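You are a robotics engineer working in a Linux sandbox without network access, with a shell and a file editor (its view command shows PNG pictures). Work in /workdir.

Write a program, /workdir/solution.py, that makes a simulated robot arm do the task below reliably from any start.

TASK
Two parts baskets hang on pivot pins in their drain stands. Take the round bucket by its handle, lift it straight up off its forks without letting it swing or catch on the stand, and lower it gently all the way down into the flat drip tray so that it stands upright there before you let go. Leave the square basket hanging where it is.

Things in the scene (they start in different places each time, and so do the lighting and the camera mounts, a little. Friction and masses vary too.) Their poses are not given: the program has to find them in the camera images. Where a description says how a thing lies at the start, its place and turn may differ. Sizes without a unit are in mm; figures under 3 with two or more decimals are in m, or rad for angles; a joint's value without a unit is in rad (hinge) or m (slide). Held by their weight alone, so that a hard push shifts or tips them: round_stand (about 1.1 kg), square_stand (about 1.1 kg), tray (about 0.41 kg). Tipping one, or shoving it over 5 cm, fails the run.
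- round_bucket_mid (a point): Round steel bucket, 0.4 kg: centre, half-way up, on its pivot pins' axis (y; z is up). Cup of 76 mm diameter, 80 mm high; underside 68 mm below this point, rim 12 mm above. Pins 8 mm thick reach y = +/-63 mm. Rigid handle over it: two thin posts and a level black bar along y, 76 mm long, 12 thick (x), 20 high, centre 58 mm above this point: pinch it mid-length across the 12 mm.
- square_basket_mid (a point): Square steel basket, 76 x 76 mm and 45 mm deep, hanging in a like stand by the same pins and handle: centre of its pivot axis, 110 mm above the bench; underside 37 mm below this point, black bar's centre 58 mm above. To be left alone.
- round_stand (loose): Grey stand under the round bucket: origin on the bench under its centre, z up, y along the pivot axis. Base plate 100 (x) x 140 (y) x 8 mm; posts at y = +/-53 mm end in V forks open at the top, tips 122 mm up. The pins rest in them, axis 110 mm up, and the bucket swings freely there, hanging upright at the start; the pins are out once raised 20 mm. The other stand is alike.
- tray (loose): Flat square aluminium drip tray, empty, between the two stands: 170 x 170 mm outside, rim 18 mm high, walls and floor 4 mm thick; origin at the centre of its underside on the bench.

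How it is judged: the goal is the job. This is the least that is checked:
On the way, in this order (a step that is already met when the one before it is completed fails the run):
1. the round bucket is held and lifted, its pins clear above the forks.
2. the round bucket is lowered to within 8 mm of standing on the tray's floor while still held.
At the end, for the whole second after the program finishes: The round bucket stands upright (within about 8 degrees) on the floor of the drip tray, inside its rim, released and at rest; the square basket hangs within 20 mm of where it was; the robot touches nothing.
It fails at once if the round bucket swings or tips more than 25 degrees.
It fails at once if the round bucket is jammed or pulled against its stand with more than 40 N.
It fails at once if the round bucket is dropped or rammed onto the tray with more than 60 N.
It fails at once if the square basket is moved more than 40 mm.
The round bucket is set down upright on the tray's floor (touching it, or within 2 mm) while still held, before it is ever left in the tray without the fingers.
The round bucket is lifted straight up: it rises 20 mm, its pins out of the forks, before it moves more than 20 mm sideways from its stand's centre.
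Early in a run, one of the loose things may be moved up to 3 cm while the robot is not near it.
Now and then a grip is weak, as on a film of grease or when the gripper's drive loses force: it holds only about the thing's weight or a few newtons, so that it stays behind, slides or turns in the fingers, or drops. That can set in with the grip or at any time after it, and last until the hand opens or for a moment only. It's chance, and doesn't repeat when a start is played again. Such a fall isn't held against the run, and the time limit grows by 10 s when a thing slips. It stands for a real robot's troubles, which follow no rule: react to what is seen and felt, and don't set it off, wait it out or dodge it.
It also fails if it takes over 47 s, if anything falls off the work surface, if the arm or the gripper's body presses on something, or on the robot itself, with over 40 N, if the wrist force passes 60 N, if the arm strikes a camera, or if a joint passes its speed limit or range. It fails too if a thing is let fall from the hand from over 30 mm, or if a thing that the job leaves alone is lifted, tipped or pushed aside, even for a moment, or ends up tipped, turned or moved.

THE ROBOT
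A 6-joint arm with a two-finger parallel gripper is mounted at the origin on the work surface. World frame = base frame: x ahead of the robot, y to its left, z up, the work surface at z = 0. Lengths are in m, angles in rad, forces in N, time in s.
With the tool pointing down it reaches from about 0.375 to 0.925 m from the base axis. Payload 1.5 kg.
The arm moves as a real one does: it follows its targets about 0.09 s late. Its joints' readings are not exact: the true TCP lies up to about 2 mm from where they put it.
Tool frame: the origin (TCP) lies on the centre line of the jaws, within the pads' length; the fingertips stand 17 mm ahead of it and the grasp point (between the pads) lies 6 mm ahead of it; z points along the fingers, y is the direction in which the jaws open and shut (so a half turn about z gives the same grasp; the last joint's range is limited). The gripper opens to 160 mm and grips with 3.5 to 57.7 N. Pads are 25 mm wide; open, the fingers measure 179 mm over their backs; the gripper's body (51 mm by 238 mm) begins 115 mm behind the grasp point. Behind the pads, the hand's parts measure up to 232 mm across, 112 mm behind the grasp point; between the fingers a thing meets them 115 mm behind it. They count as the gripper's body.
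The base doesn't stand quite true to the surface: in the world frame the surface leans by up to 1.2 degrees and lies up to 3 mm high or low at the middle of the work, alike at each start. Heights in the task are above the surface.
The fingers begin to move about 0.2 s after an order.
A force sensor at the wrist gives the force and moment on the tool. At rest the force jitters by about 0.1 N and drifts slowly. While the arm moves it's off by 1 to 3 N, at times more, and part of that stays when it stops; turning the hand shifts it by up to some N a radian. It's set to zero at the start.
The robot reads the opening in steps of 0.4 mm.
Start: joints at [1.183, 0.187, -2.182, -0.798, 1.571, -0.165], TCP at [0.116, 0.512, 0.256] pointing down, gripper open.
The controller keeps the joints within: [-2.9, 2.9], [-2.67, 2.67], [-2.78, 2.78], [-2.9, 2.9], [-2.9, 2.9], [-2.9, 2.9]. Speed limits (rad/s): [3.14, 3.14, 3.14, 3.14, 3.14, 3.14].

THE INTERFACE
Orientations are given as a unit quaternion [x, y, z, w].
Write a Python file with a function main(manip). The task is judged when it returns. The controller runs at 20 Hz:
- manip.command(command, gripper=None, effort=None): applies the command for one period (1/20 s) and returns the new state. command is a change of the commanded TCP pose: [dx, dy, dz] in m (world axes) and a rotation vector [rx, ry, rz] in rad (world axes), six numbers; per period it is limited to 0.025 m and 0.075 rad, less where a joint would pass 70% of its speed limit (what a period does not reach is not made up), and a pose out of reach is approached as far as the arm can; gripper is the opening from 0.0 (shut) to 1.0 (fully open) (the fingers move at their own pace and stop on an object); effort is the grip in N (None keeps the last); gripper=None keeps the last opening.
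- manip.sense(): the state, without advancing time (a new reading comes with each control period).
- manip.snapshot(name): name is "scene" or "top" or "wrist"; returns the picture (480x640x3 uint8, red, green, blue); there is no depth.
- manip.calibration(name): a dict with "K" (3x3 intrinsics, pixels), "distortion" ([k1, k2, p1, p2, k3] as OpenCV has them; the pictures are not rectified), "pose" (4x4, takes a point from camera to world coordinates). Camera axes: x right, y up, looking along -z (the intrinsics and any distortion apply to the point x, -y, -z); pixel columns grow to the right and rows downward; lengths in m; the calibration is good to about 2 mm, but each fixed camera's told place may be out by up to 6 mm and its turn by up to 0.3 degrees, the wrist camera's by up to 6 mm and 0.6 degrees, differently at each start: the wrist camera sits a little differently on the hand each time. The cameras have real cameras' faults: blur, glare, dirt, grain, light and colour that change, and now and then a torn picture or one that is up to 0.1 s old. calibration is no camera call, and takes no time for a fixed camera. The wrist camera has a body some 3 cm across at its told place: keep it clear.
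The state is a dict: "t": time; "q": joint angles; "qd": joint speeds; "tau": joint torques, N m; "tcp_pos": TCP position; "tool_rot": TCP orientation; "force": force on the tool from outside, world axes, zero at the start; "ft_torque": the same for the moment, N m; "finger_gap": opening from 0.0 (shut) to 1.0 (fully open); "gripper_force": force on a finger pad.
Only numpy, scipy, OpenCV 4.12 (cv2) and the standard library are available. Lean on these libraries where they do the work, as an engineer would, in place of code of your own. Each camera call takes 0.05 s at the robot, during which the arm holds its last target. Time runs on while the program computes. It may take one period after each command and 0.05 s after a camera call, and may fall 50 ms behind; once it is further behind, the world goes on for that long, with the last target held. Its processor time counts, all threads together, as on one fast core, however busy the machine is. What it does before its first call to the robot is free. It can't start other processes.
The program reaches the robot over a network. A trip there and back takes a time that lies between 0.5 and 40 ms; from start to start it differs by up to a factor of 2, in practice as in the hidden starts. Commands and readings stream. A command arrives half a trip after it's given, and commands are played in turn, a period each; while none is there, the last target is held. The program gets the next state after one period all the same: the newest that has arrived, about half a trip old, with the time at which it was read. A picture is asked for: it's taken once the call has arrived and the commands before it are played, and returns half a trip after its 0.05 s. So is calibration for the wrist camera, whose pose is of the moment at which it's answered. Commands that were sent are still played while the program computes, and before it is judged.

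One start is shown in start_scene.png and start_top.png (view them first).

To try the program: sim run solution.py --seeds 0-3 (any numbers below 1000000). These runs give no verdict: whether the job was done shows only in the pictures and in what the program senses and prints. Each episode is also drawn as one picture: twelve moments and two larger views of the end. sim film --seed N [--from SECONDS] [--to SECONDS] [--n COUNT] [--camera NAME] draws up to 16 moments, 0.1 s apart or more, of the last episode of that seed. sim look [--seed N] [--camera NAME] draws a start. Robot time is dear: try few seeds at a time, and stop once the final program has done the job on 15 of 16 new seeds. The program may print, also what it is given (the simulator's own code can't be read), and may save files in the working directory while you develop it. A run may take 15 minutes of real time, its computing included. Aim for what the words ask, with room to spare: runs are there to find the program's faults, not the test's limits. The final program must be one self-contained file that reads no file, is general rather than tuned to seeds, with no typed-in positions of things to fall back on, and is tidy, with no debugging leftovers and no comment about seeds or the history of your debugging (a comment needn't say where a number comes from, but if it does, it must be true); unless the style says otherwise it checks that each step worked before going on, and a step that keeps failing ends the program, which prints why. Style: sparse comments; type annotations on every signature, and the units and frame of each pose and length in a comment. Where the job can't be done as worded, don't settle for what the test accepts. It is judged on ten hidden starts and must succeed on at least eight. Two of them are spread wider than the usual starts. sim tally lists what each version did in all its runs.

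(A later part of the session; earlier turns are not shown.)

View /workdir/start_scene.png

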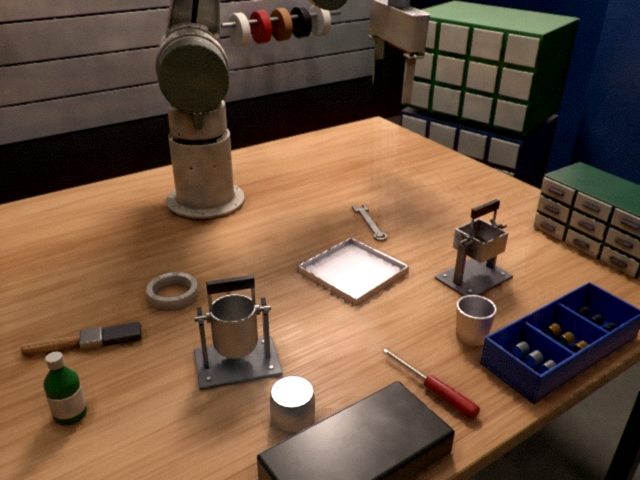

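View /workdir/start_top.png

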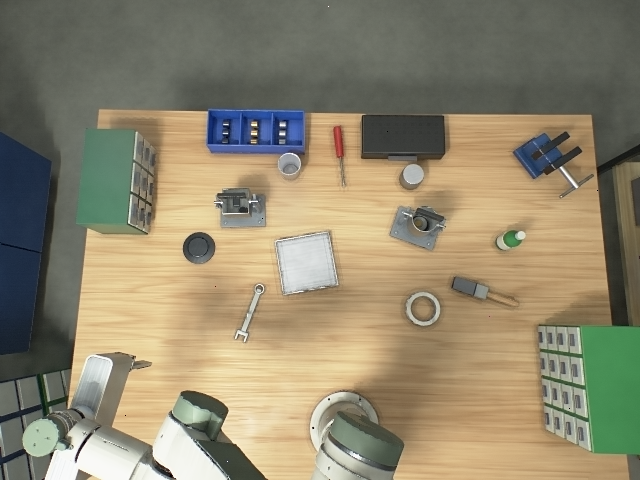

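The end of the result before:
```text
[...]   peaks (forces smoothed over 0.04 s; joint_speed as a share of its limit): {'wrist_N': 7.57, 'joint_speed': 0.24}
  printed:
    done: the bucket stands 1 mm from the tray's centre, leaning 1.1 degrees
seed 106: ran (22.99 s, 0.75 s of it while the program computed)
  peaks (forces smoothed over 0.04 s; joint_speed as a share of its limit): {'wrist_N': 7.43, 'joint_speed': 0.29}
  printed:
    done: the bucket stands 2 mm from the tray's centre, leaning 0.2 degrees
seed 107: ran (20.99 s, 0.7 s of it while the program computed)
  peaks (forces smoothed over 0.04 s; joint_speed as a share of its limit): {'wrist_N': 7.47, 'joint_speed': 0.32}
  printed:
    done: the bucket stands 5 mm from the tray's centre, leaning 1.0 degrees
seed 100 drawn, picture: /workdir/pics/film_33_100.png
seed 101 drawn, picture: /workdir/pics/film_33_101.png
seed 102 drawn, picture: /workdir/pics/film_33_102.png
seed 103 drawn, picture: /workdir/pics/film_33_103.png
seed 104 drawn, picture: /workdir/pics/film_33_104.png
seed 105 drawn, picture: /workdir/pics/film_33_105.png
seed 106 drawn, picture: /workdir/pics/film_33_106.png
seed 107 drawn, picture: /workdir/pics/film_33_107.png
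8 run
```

```bash
cd /workdir; cat > sheet.py <<'E'
import cv2,numpy as np,sys,glob
T=[]
for s in sys.argv[1:]:
    im=cv2.imread(sorted(glob.glob(f'pics/film_*_{s}.png'))[-1])
    t=np.hstack([np.vstack([im[0:225,0:300],im[450:675,900:1200]]),im[675:1125,0:600]]); cv2.putText(t,s,(310,440),0,1,(0,255,255),2); T.append(t)
cv2.imwrite('m.png',np.vstack([np.hstack(T[i:i+2]) for i in range(0,len(T),2)]))
E
python3 sheet.py 100 101 102 103 104 105 106 107; sim film --seed 100 --from 7 --to 10.5 --n 12 --camera wrist
```

View /workdir/m.png

```text
picture: /workdir/pics/part_3_100.png
```

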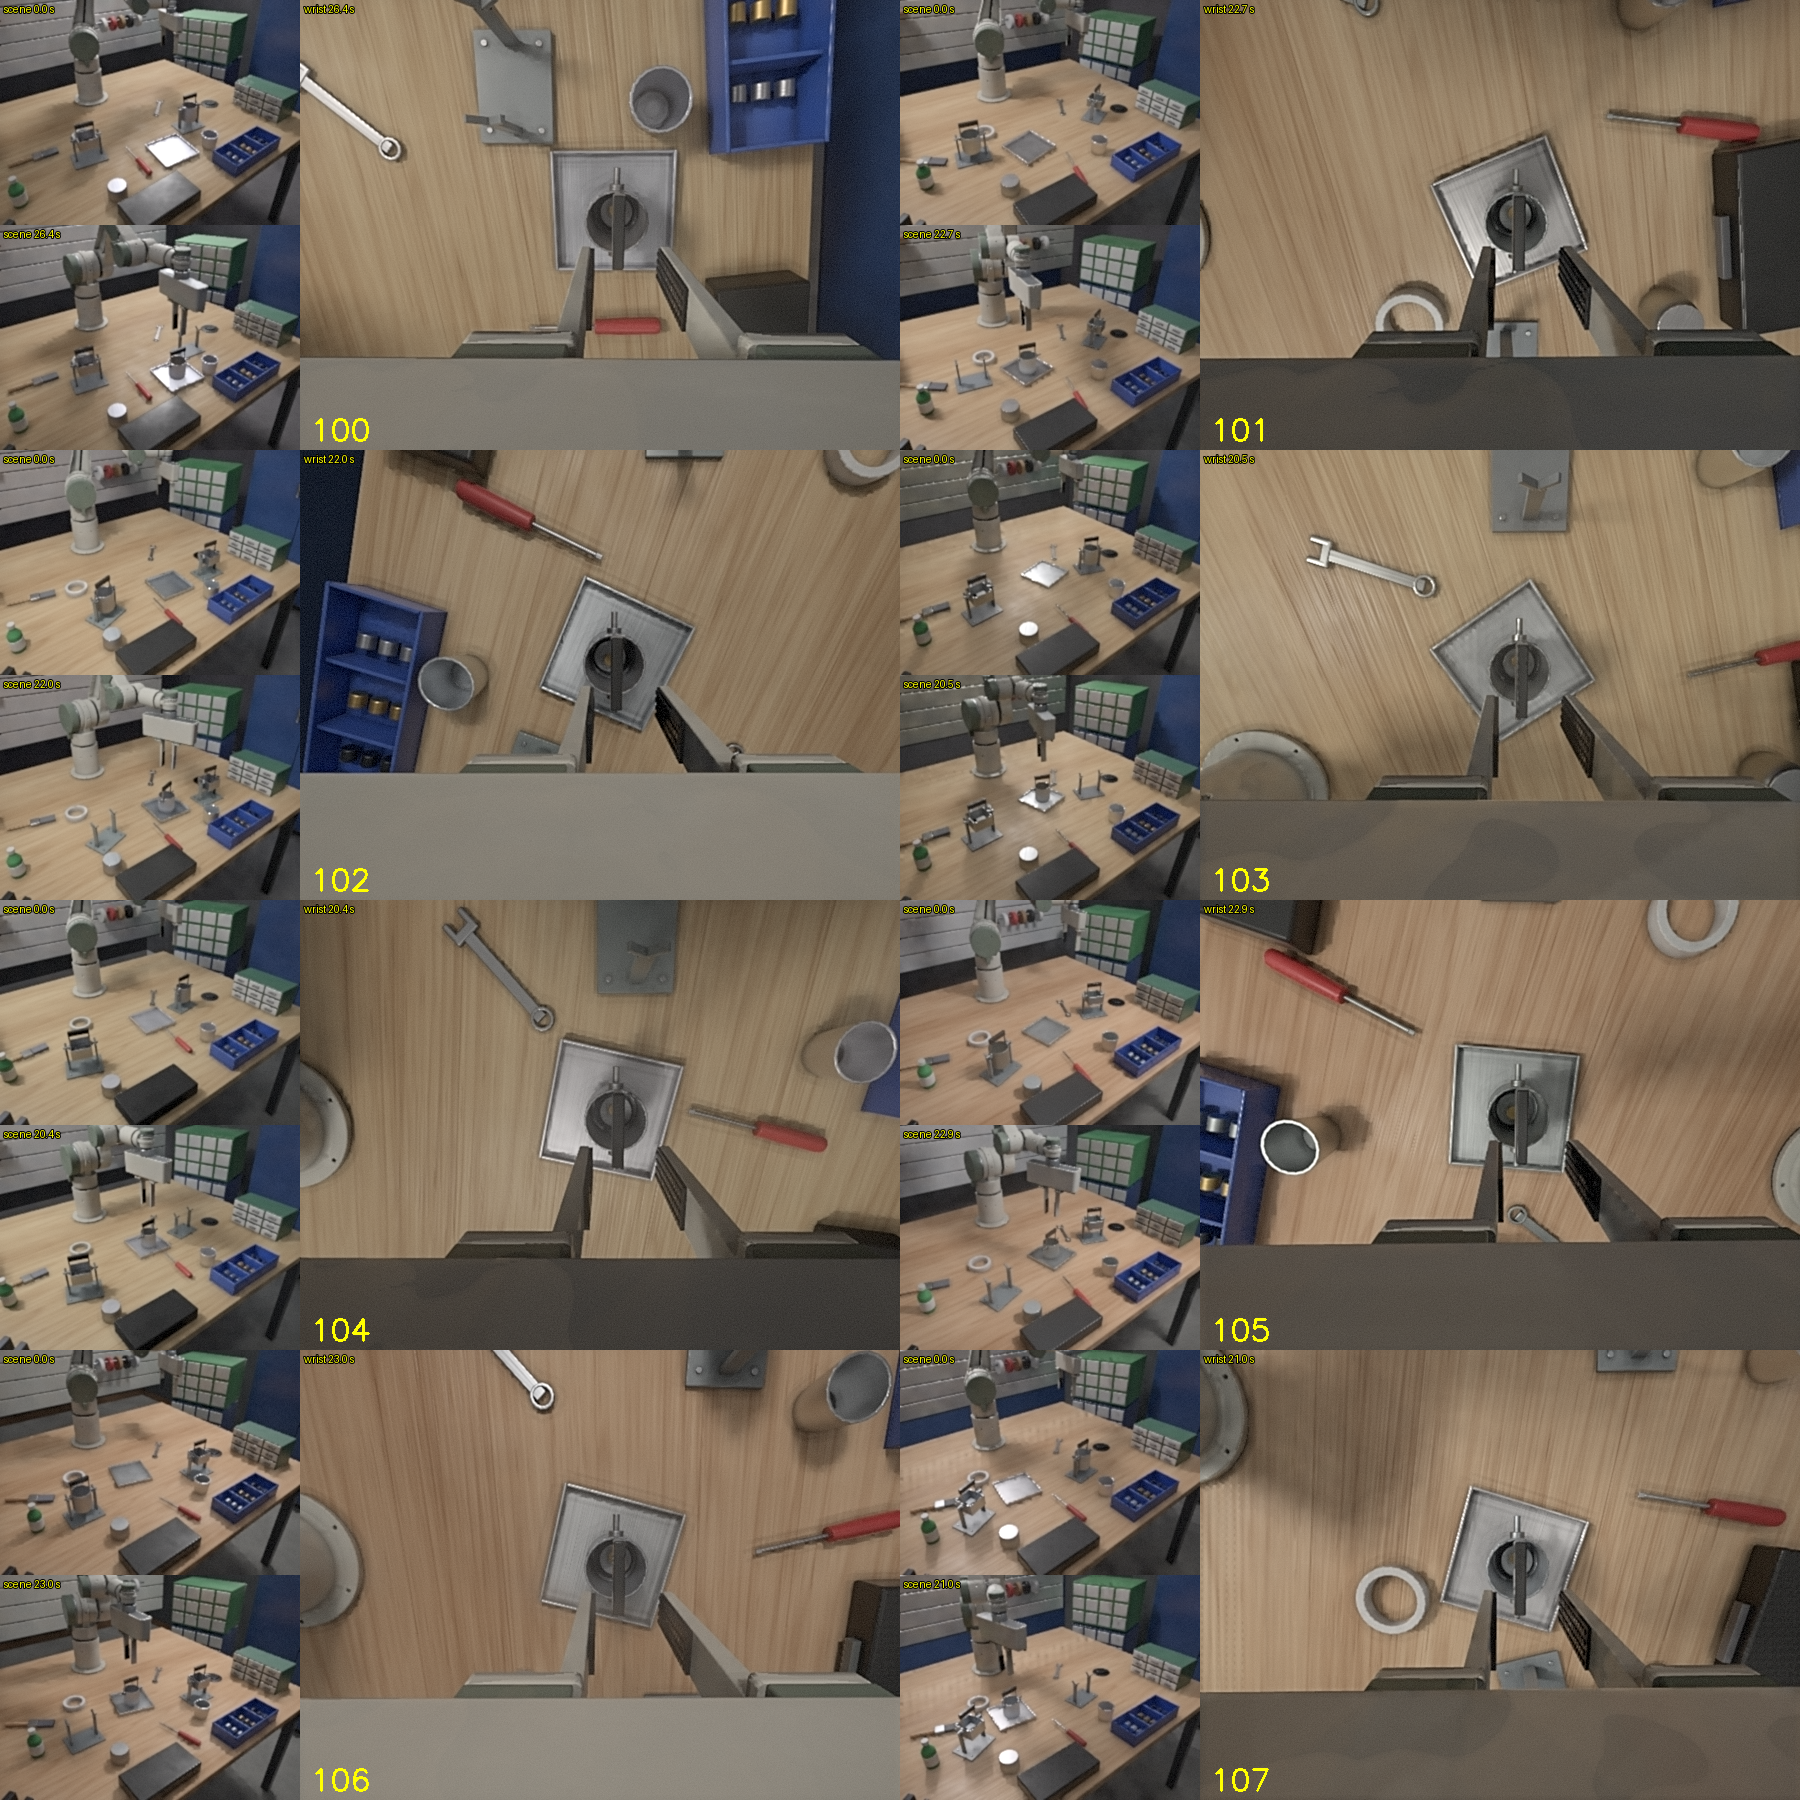

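View /workdir/pics/part_3_100.png

```bash
cd /workdir; sim run solution.py --seeds 108-115 | grep -v drawn; python3 sheet.py 108 109 110 111 112 113 114 115
```

View /workdir/m.png

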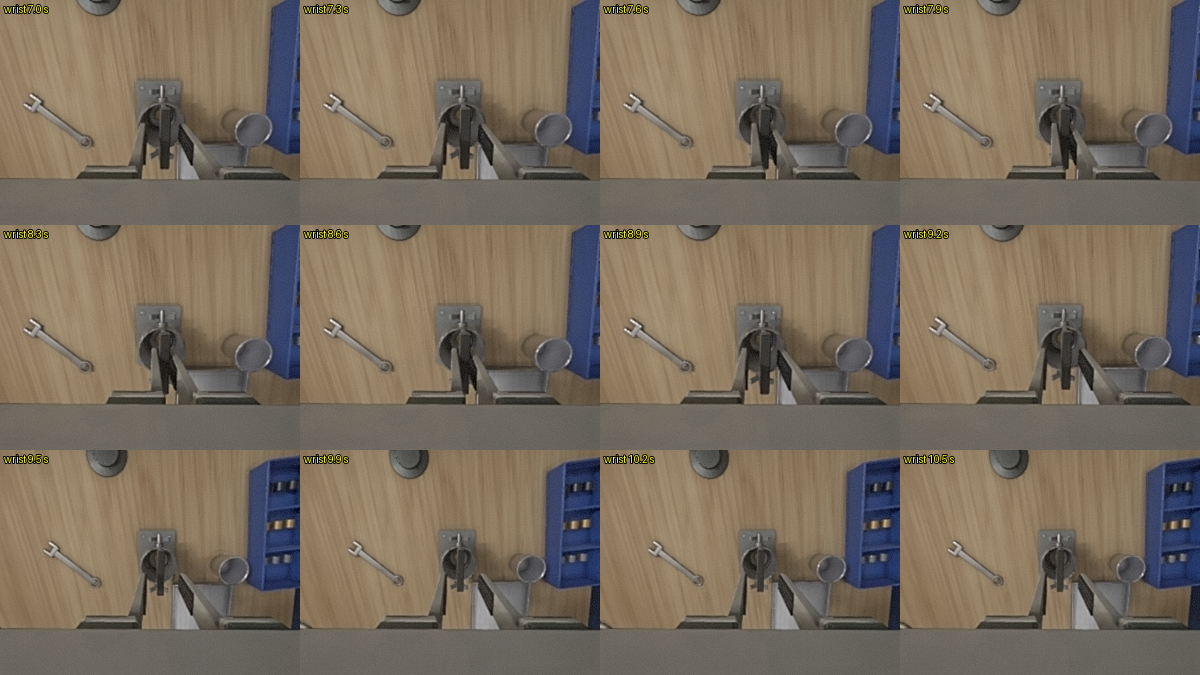

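```text
seed 108: ran (21.11 s, 0.88 s of it while the program computed)
  peaks (forces smoothed over 0.04 s; joint_speed as a share of its limit): {'wrist_N': 7.33, 'joint_speed': 0.33}
  printed:
    done: the bucket stands 3 mm from the tray's centre, leaning 0.3 degrees
seed 109: ran (19.61 s, 1.02 s of it while the program computed)
  peaks (forces smoothed over 0.04 s; joint_speed as a share of its limit): {'wrist_N': 6.6, 'joint_speed': 0.37}
  printed:
    done: the bucket stands 3 mm from the tray's centre, leaning 0.5 degrees
seed 110: ran (22.64 s, 0.92 s of it while the program computed)
  peaks (forces smoothed over 0.04 s; joint_speed as a share of its limit): {'wrist_N': 7.12, 'joint_speed': 0.26}
  printed:
    done: the bucket stands 4 mm from the tray's centre, leaning 0.7 degrees
seed 111: ran (22.58 s, 1.02 s of it while the program computed)
  peaks (forces smoothed over 0.04 s; joint_speed as a share of its limit): {'wrist_N': 7.3, 'joint_speed': 0.26}
  printed:
    done: the bucket stands 2 mm from the tray's centre, leaning 0.2 degrees
seed 112: ran (22.24 s, 0.95 s of it while the program computed)
  peaks (forces smoothed over 0.04 s; joint_speed as a share of its limit): {'wrist_N': 6.72, 'joint_speed': 0.28}
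  printed:
    done: the bucket stands 3 mm from the tray's centre, leaning 0.5 degrees
seed 113: ran (19.52 s, 1.1 s of it while the program computed)
  peaks (forces smoothed over 0.04 s; joint_speed as a share of its limit): {'wrist_N': 6.81, 'joint_speed': 0.38}
  printed:
    done: the bucket stands 3 mm from the tray's centre, leaning 0.4 degrees
seed 114: ran (21.58 s, 0.92 s of it while the program computed)
  peaks (forces smoothed over 0.04 s; joint_speed as a share of its limit): {'wrist_N': 7.26, 'joint_speed': 0.35}
  printed:
    done: the bucket stands 6 mm from the tray's centre, leaning 1.1 degrees
seed 115: ran (20.73 s, 0.97 s of it while the program computed)
  peaks (forces smoothed over 0.04 s; joint_speed as a share of its limit): {'wrist_N': 7.9, 'joint_speed': 0.4}
  printed:
    done: the bucket stands 3 mm from the tray's centre, leaning 0.4 degrees
8 run
```

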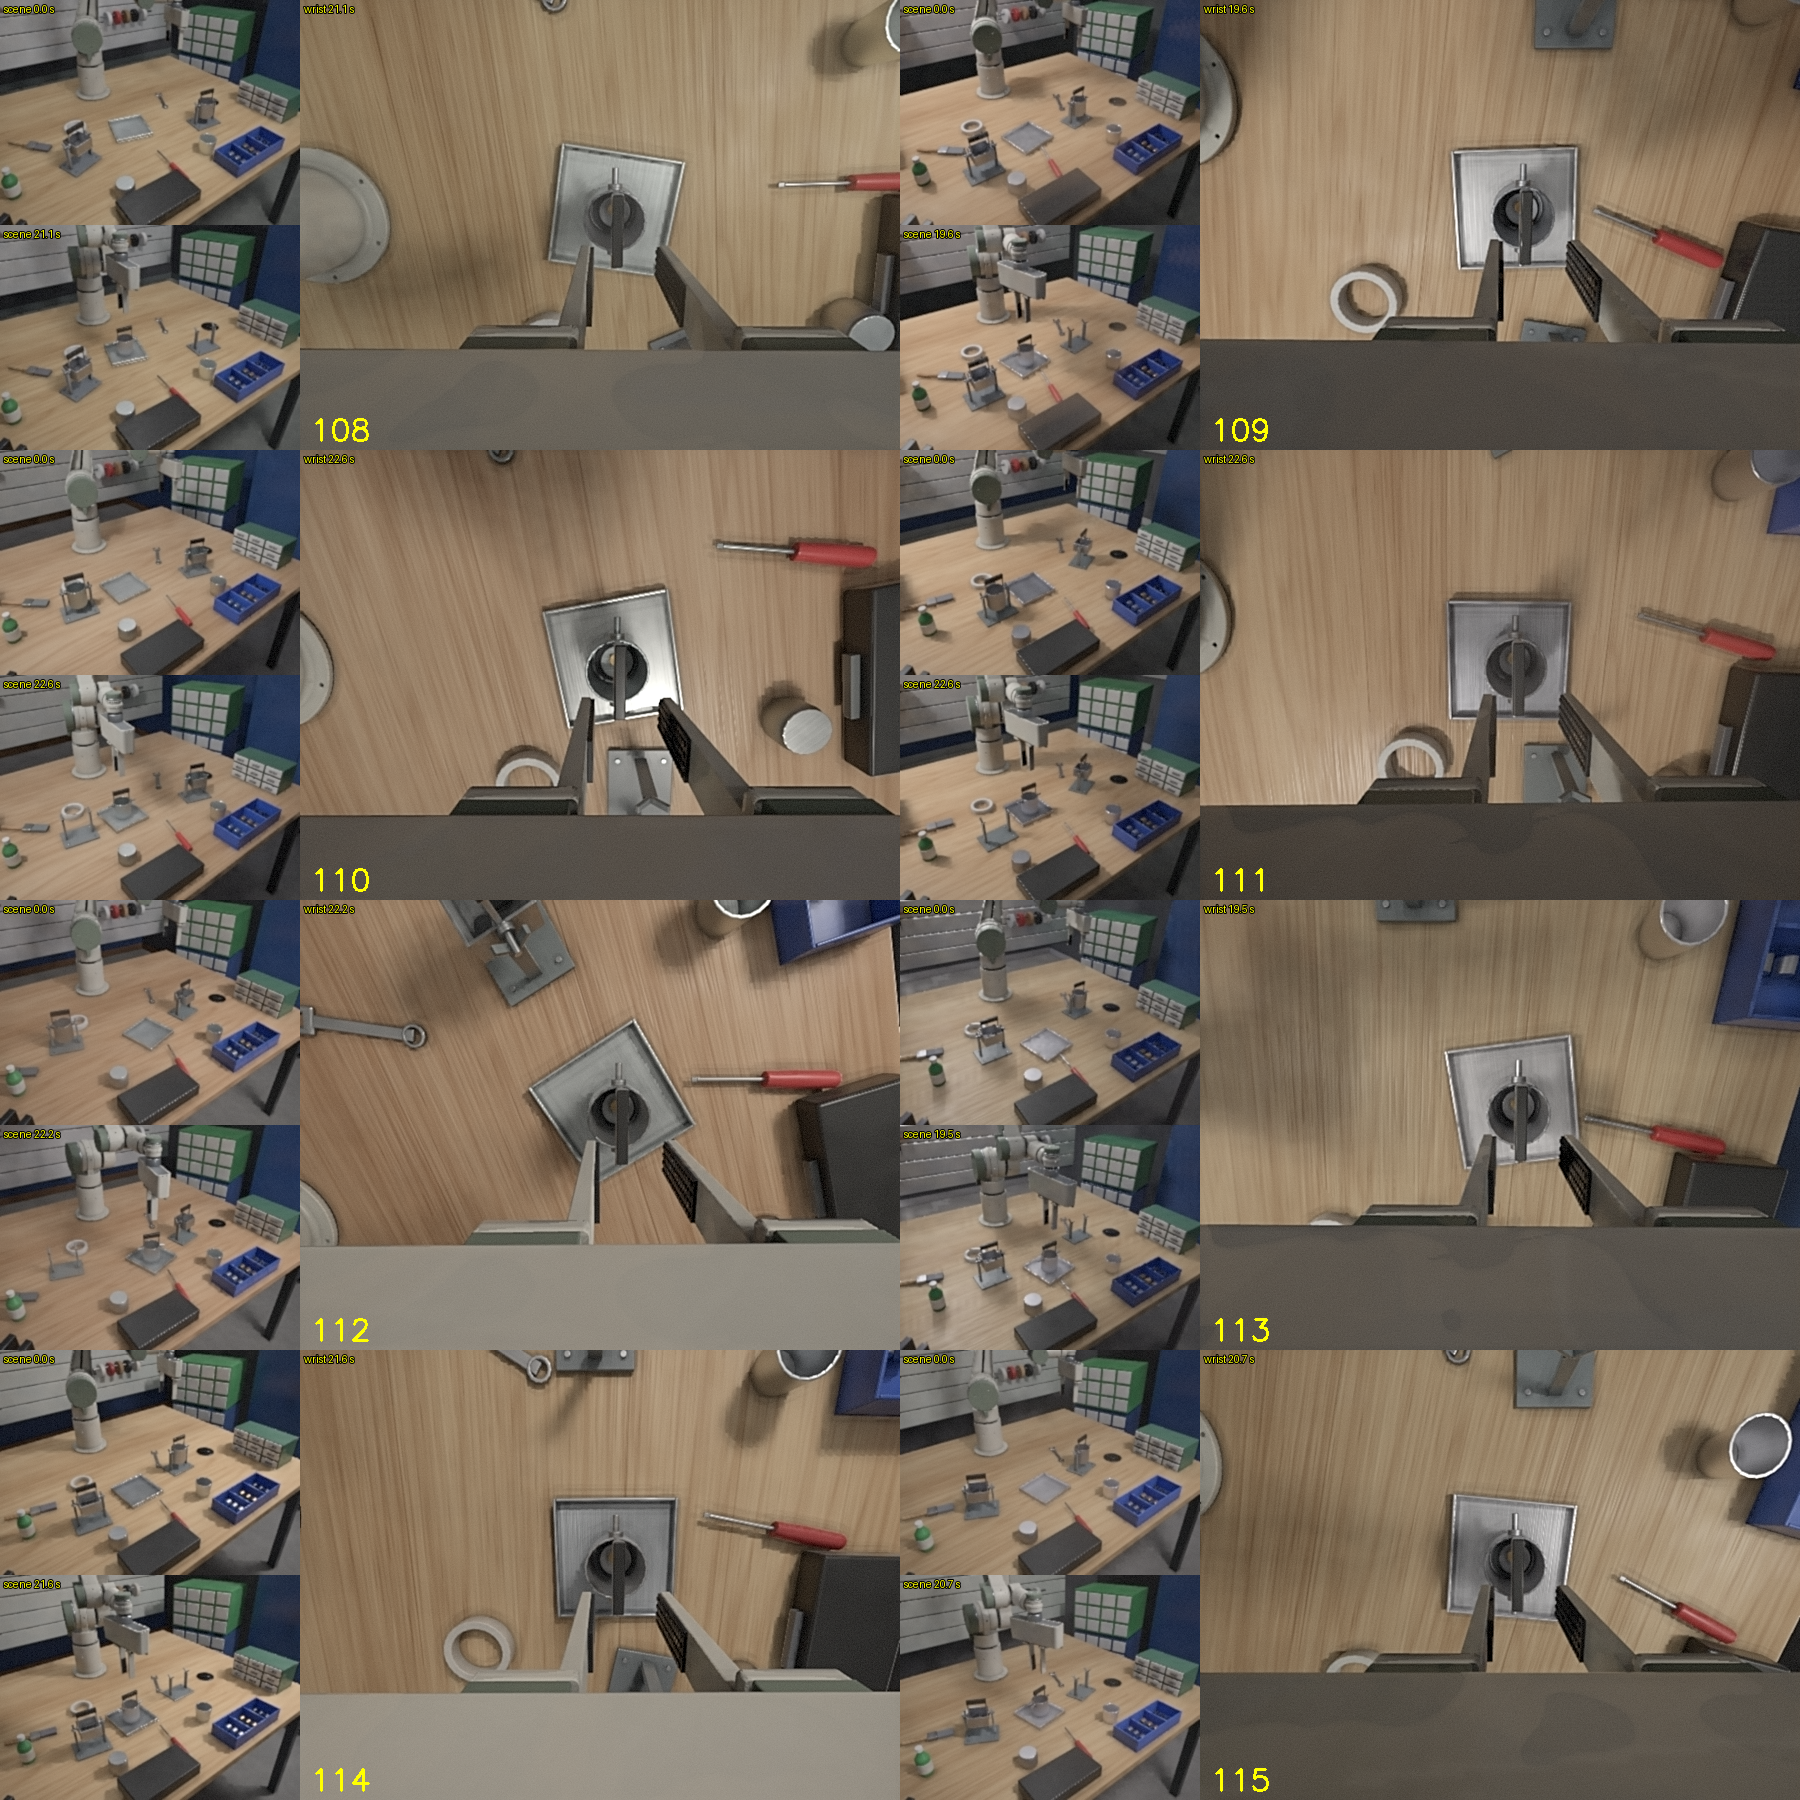

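```bash
cd /workdir; sim tally; rm -rf data __pycache__ cap0.py vis.py t[0-9]*.py task1.py rec.py inj.py dev*.py ld.py lg.py sheet.py a.txt b.txt m.png m2.png; grep -nE "DEV|seed|pickle|open\(['\"]" solution.py; python3 - <<'E'
import ast
t=ast.parse(open('/workdir/solution.py').read())
print('unannotated:',[f.name for f in ast.walk(t) if isinstance(f,ast.FunctionDef) and (f.returns is None or any(a.annotation is None and a.arg!='self' for a in f.args.args))])
E
ls
```

```text
version 1, cap0.py: 2 runs, on seeds 0-1; peak wrist force 0 N, highest fall 0 mm, largest shift of a thing to be left alone 0 mm
version 2, cap0.py: 10 runs, on seeds 2-11; peak wrist force 0 N, highest fall 0 mm, largest shift of a thing to be left alone 0 mm
version 3, dev.py: 2 runs, on seeds 0-1; peak wrist force 9 N, highest fall 0 mm, largest shift of a thing to be left alone 0 mm
version 4, dev.py: 4 runs, on seeds 2-5; peak wrist force 7 N, highest fall 0 mm, largest shift of a thing to be left alone 0 mm
version 5, devA.py: 1 runs, on seeds 6; peak wrist force 8 N, highest fall 60 mm, largest shift of a thing to be left alone 0 mm
version 6, devB.py: 1 runs, on seeds 7; peak wrist force 7 N, highest fall 114 mm, largest shift of a thing to be left alone 0 mm
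version 7, devA.py: 1 runs, on seeds 8; peak wrist force 7 N, highest fall 33 mm, largest shift of a thing to be left alone 0 mm
version 8, devB.py: 1 runs, on seeds 9; peak wrist force 8 N, highest fall 1 mm, largest shift of a thing to be left alone 0 mm
version 9, devA.py: 1 runs, on seeds 10; peak wrist force 9 N, highest fall 8 mm, largest shift of a thing to be left alone 0 mm
version 10, devA.py: 1 runs, on seeds 11; peak wrist force 6 N, highest fall 0 mm, largest shift of a thing to be left alone 0 mm
version 11, devB.py: 1 runs, on seeds 12; peak wrist force 8 N, highest fall 0 mm, largest shift of a thing to be left alone 0 mm
version 12, solution.py as it stands: 16 runs, on seeds 100-115; peak wrist force 8 N, highest fall 0 mm, largest shift of a thing to be left alone 0 mm
unannotated: []
pics
solution.py
start_scene.png
start_top.png
```

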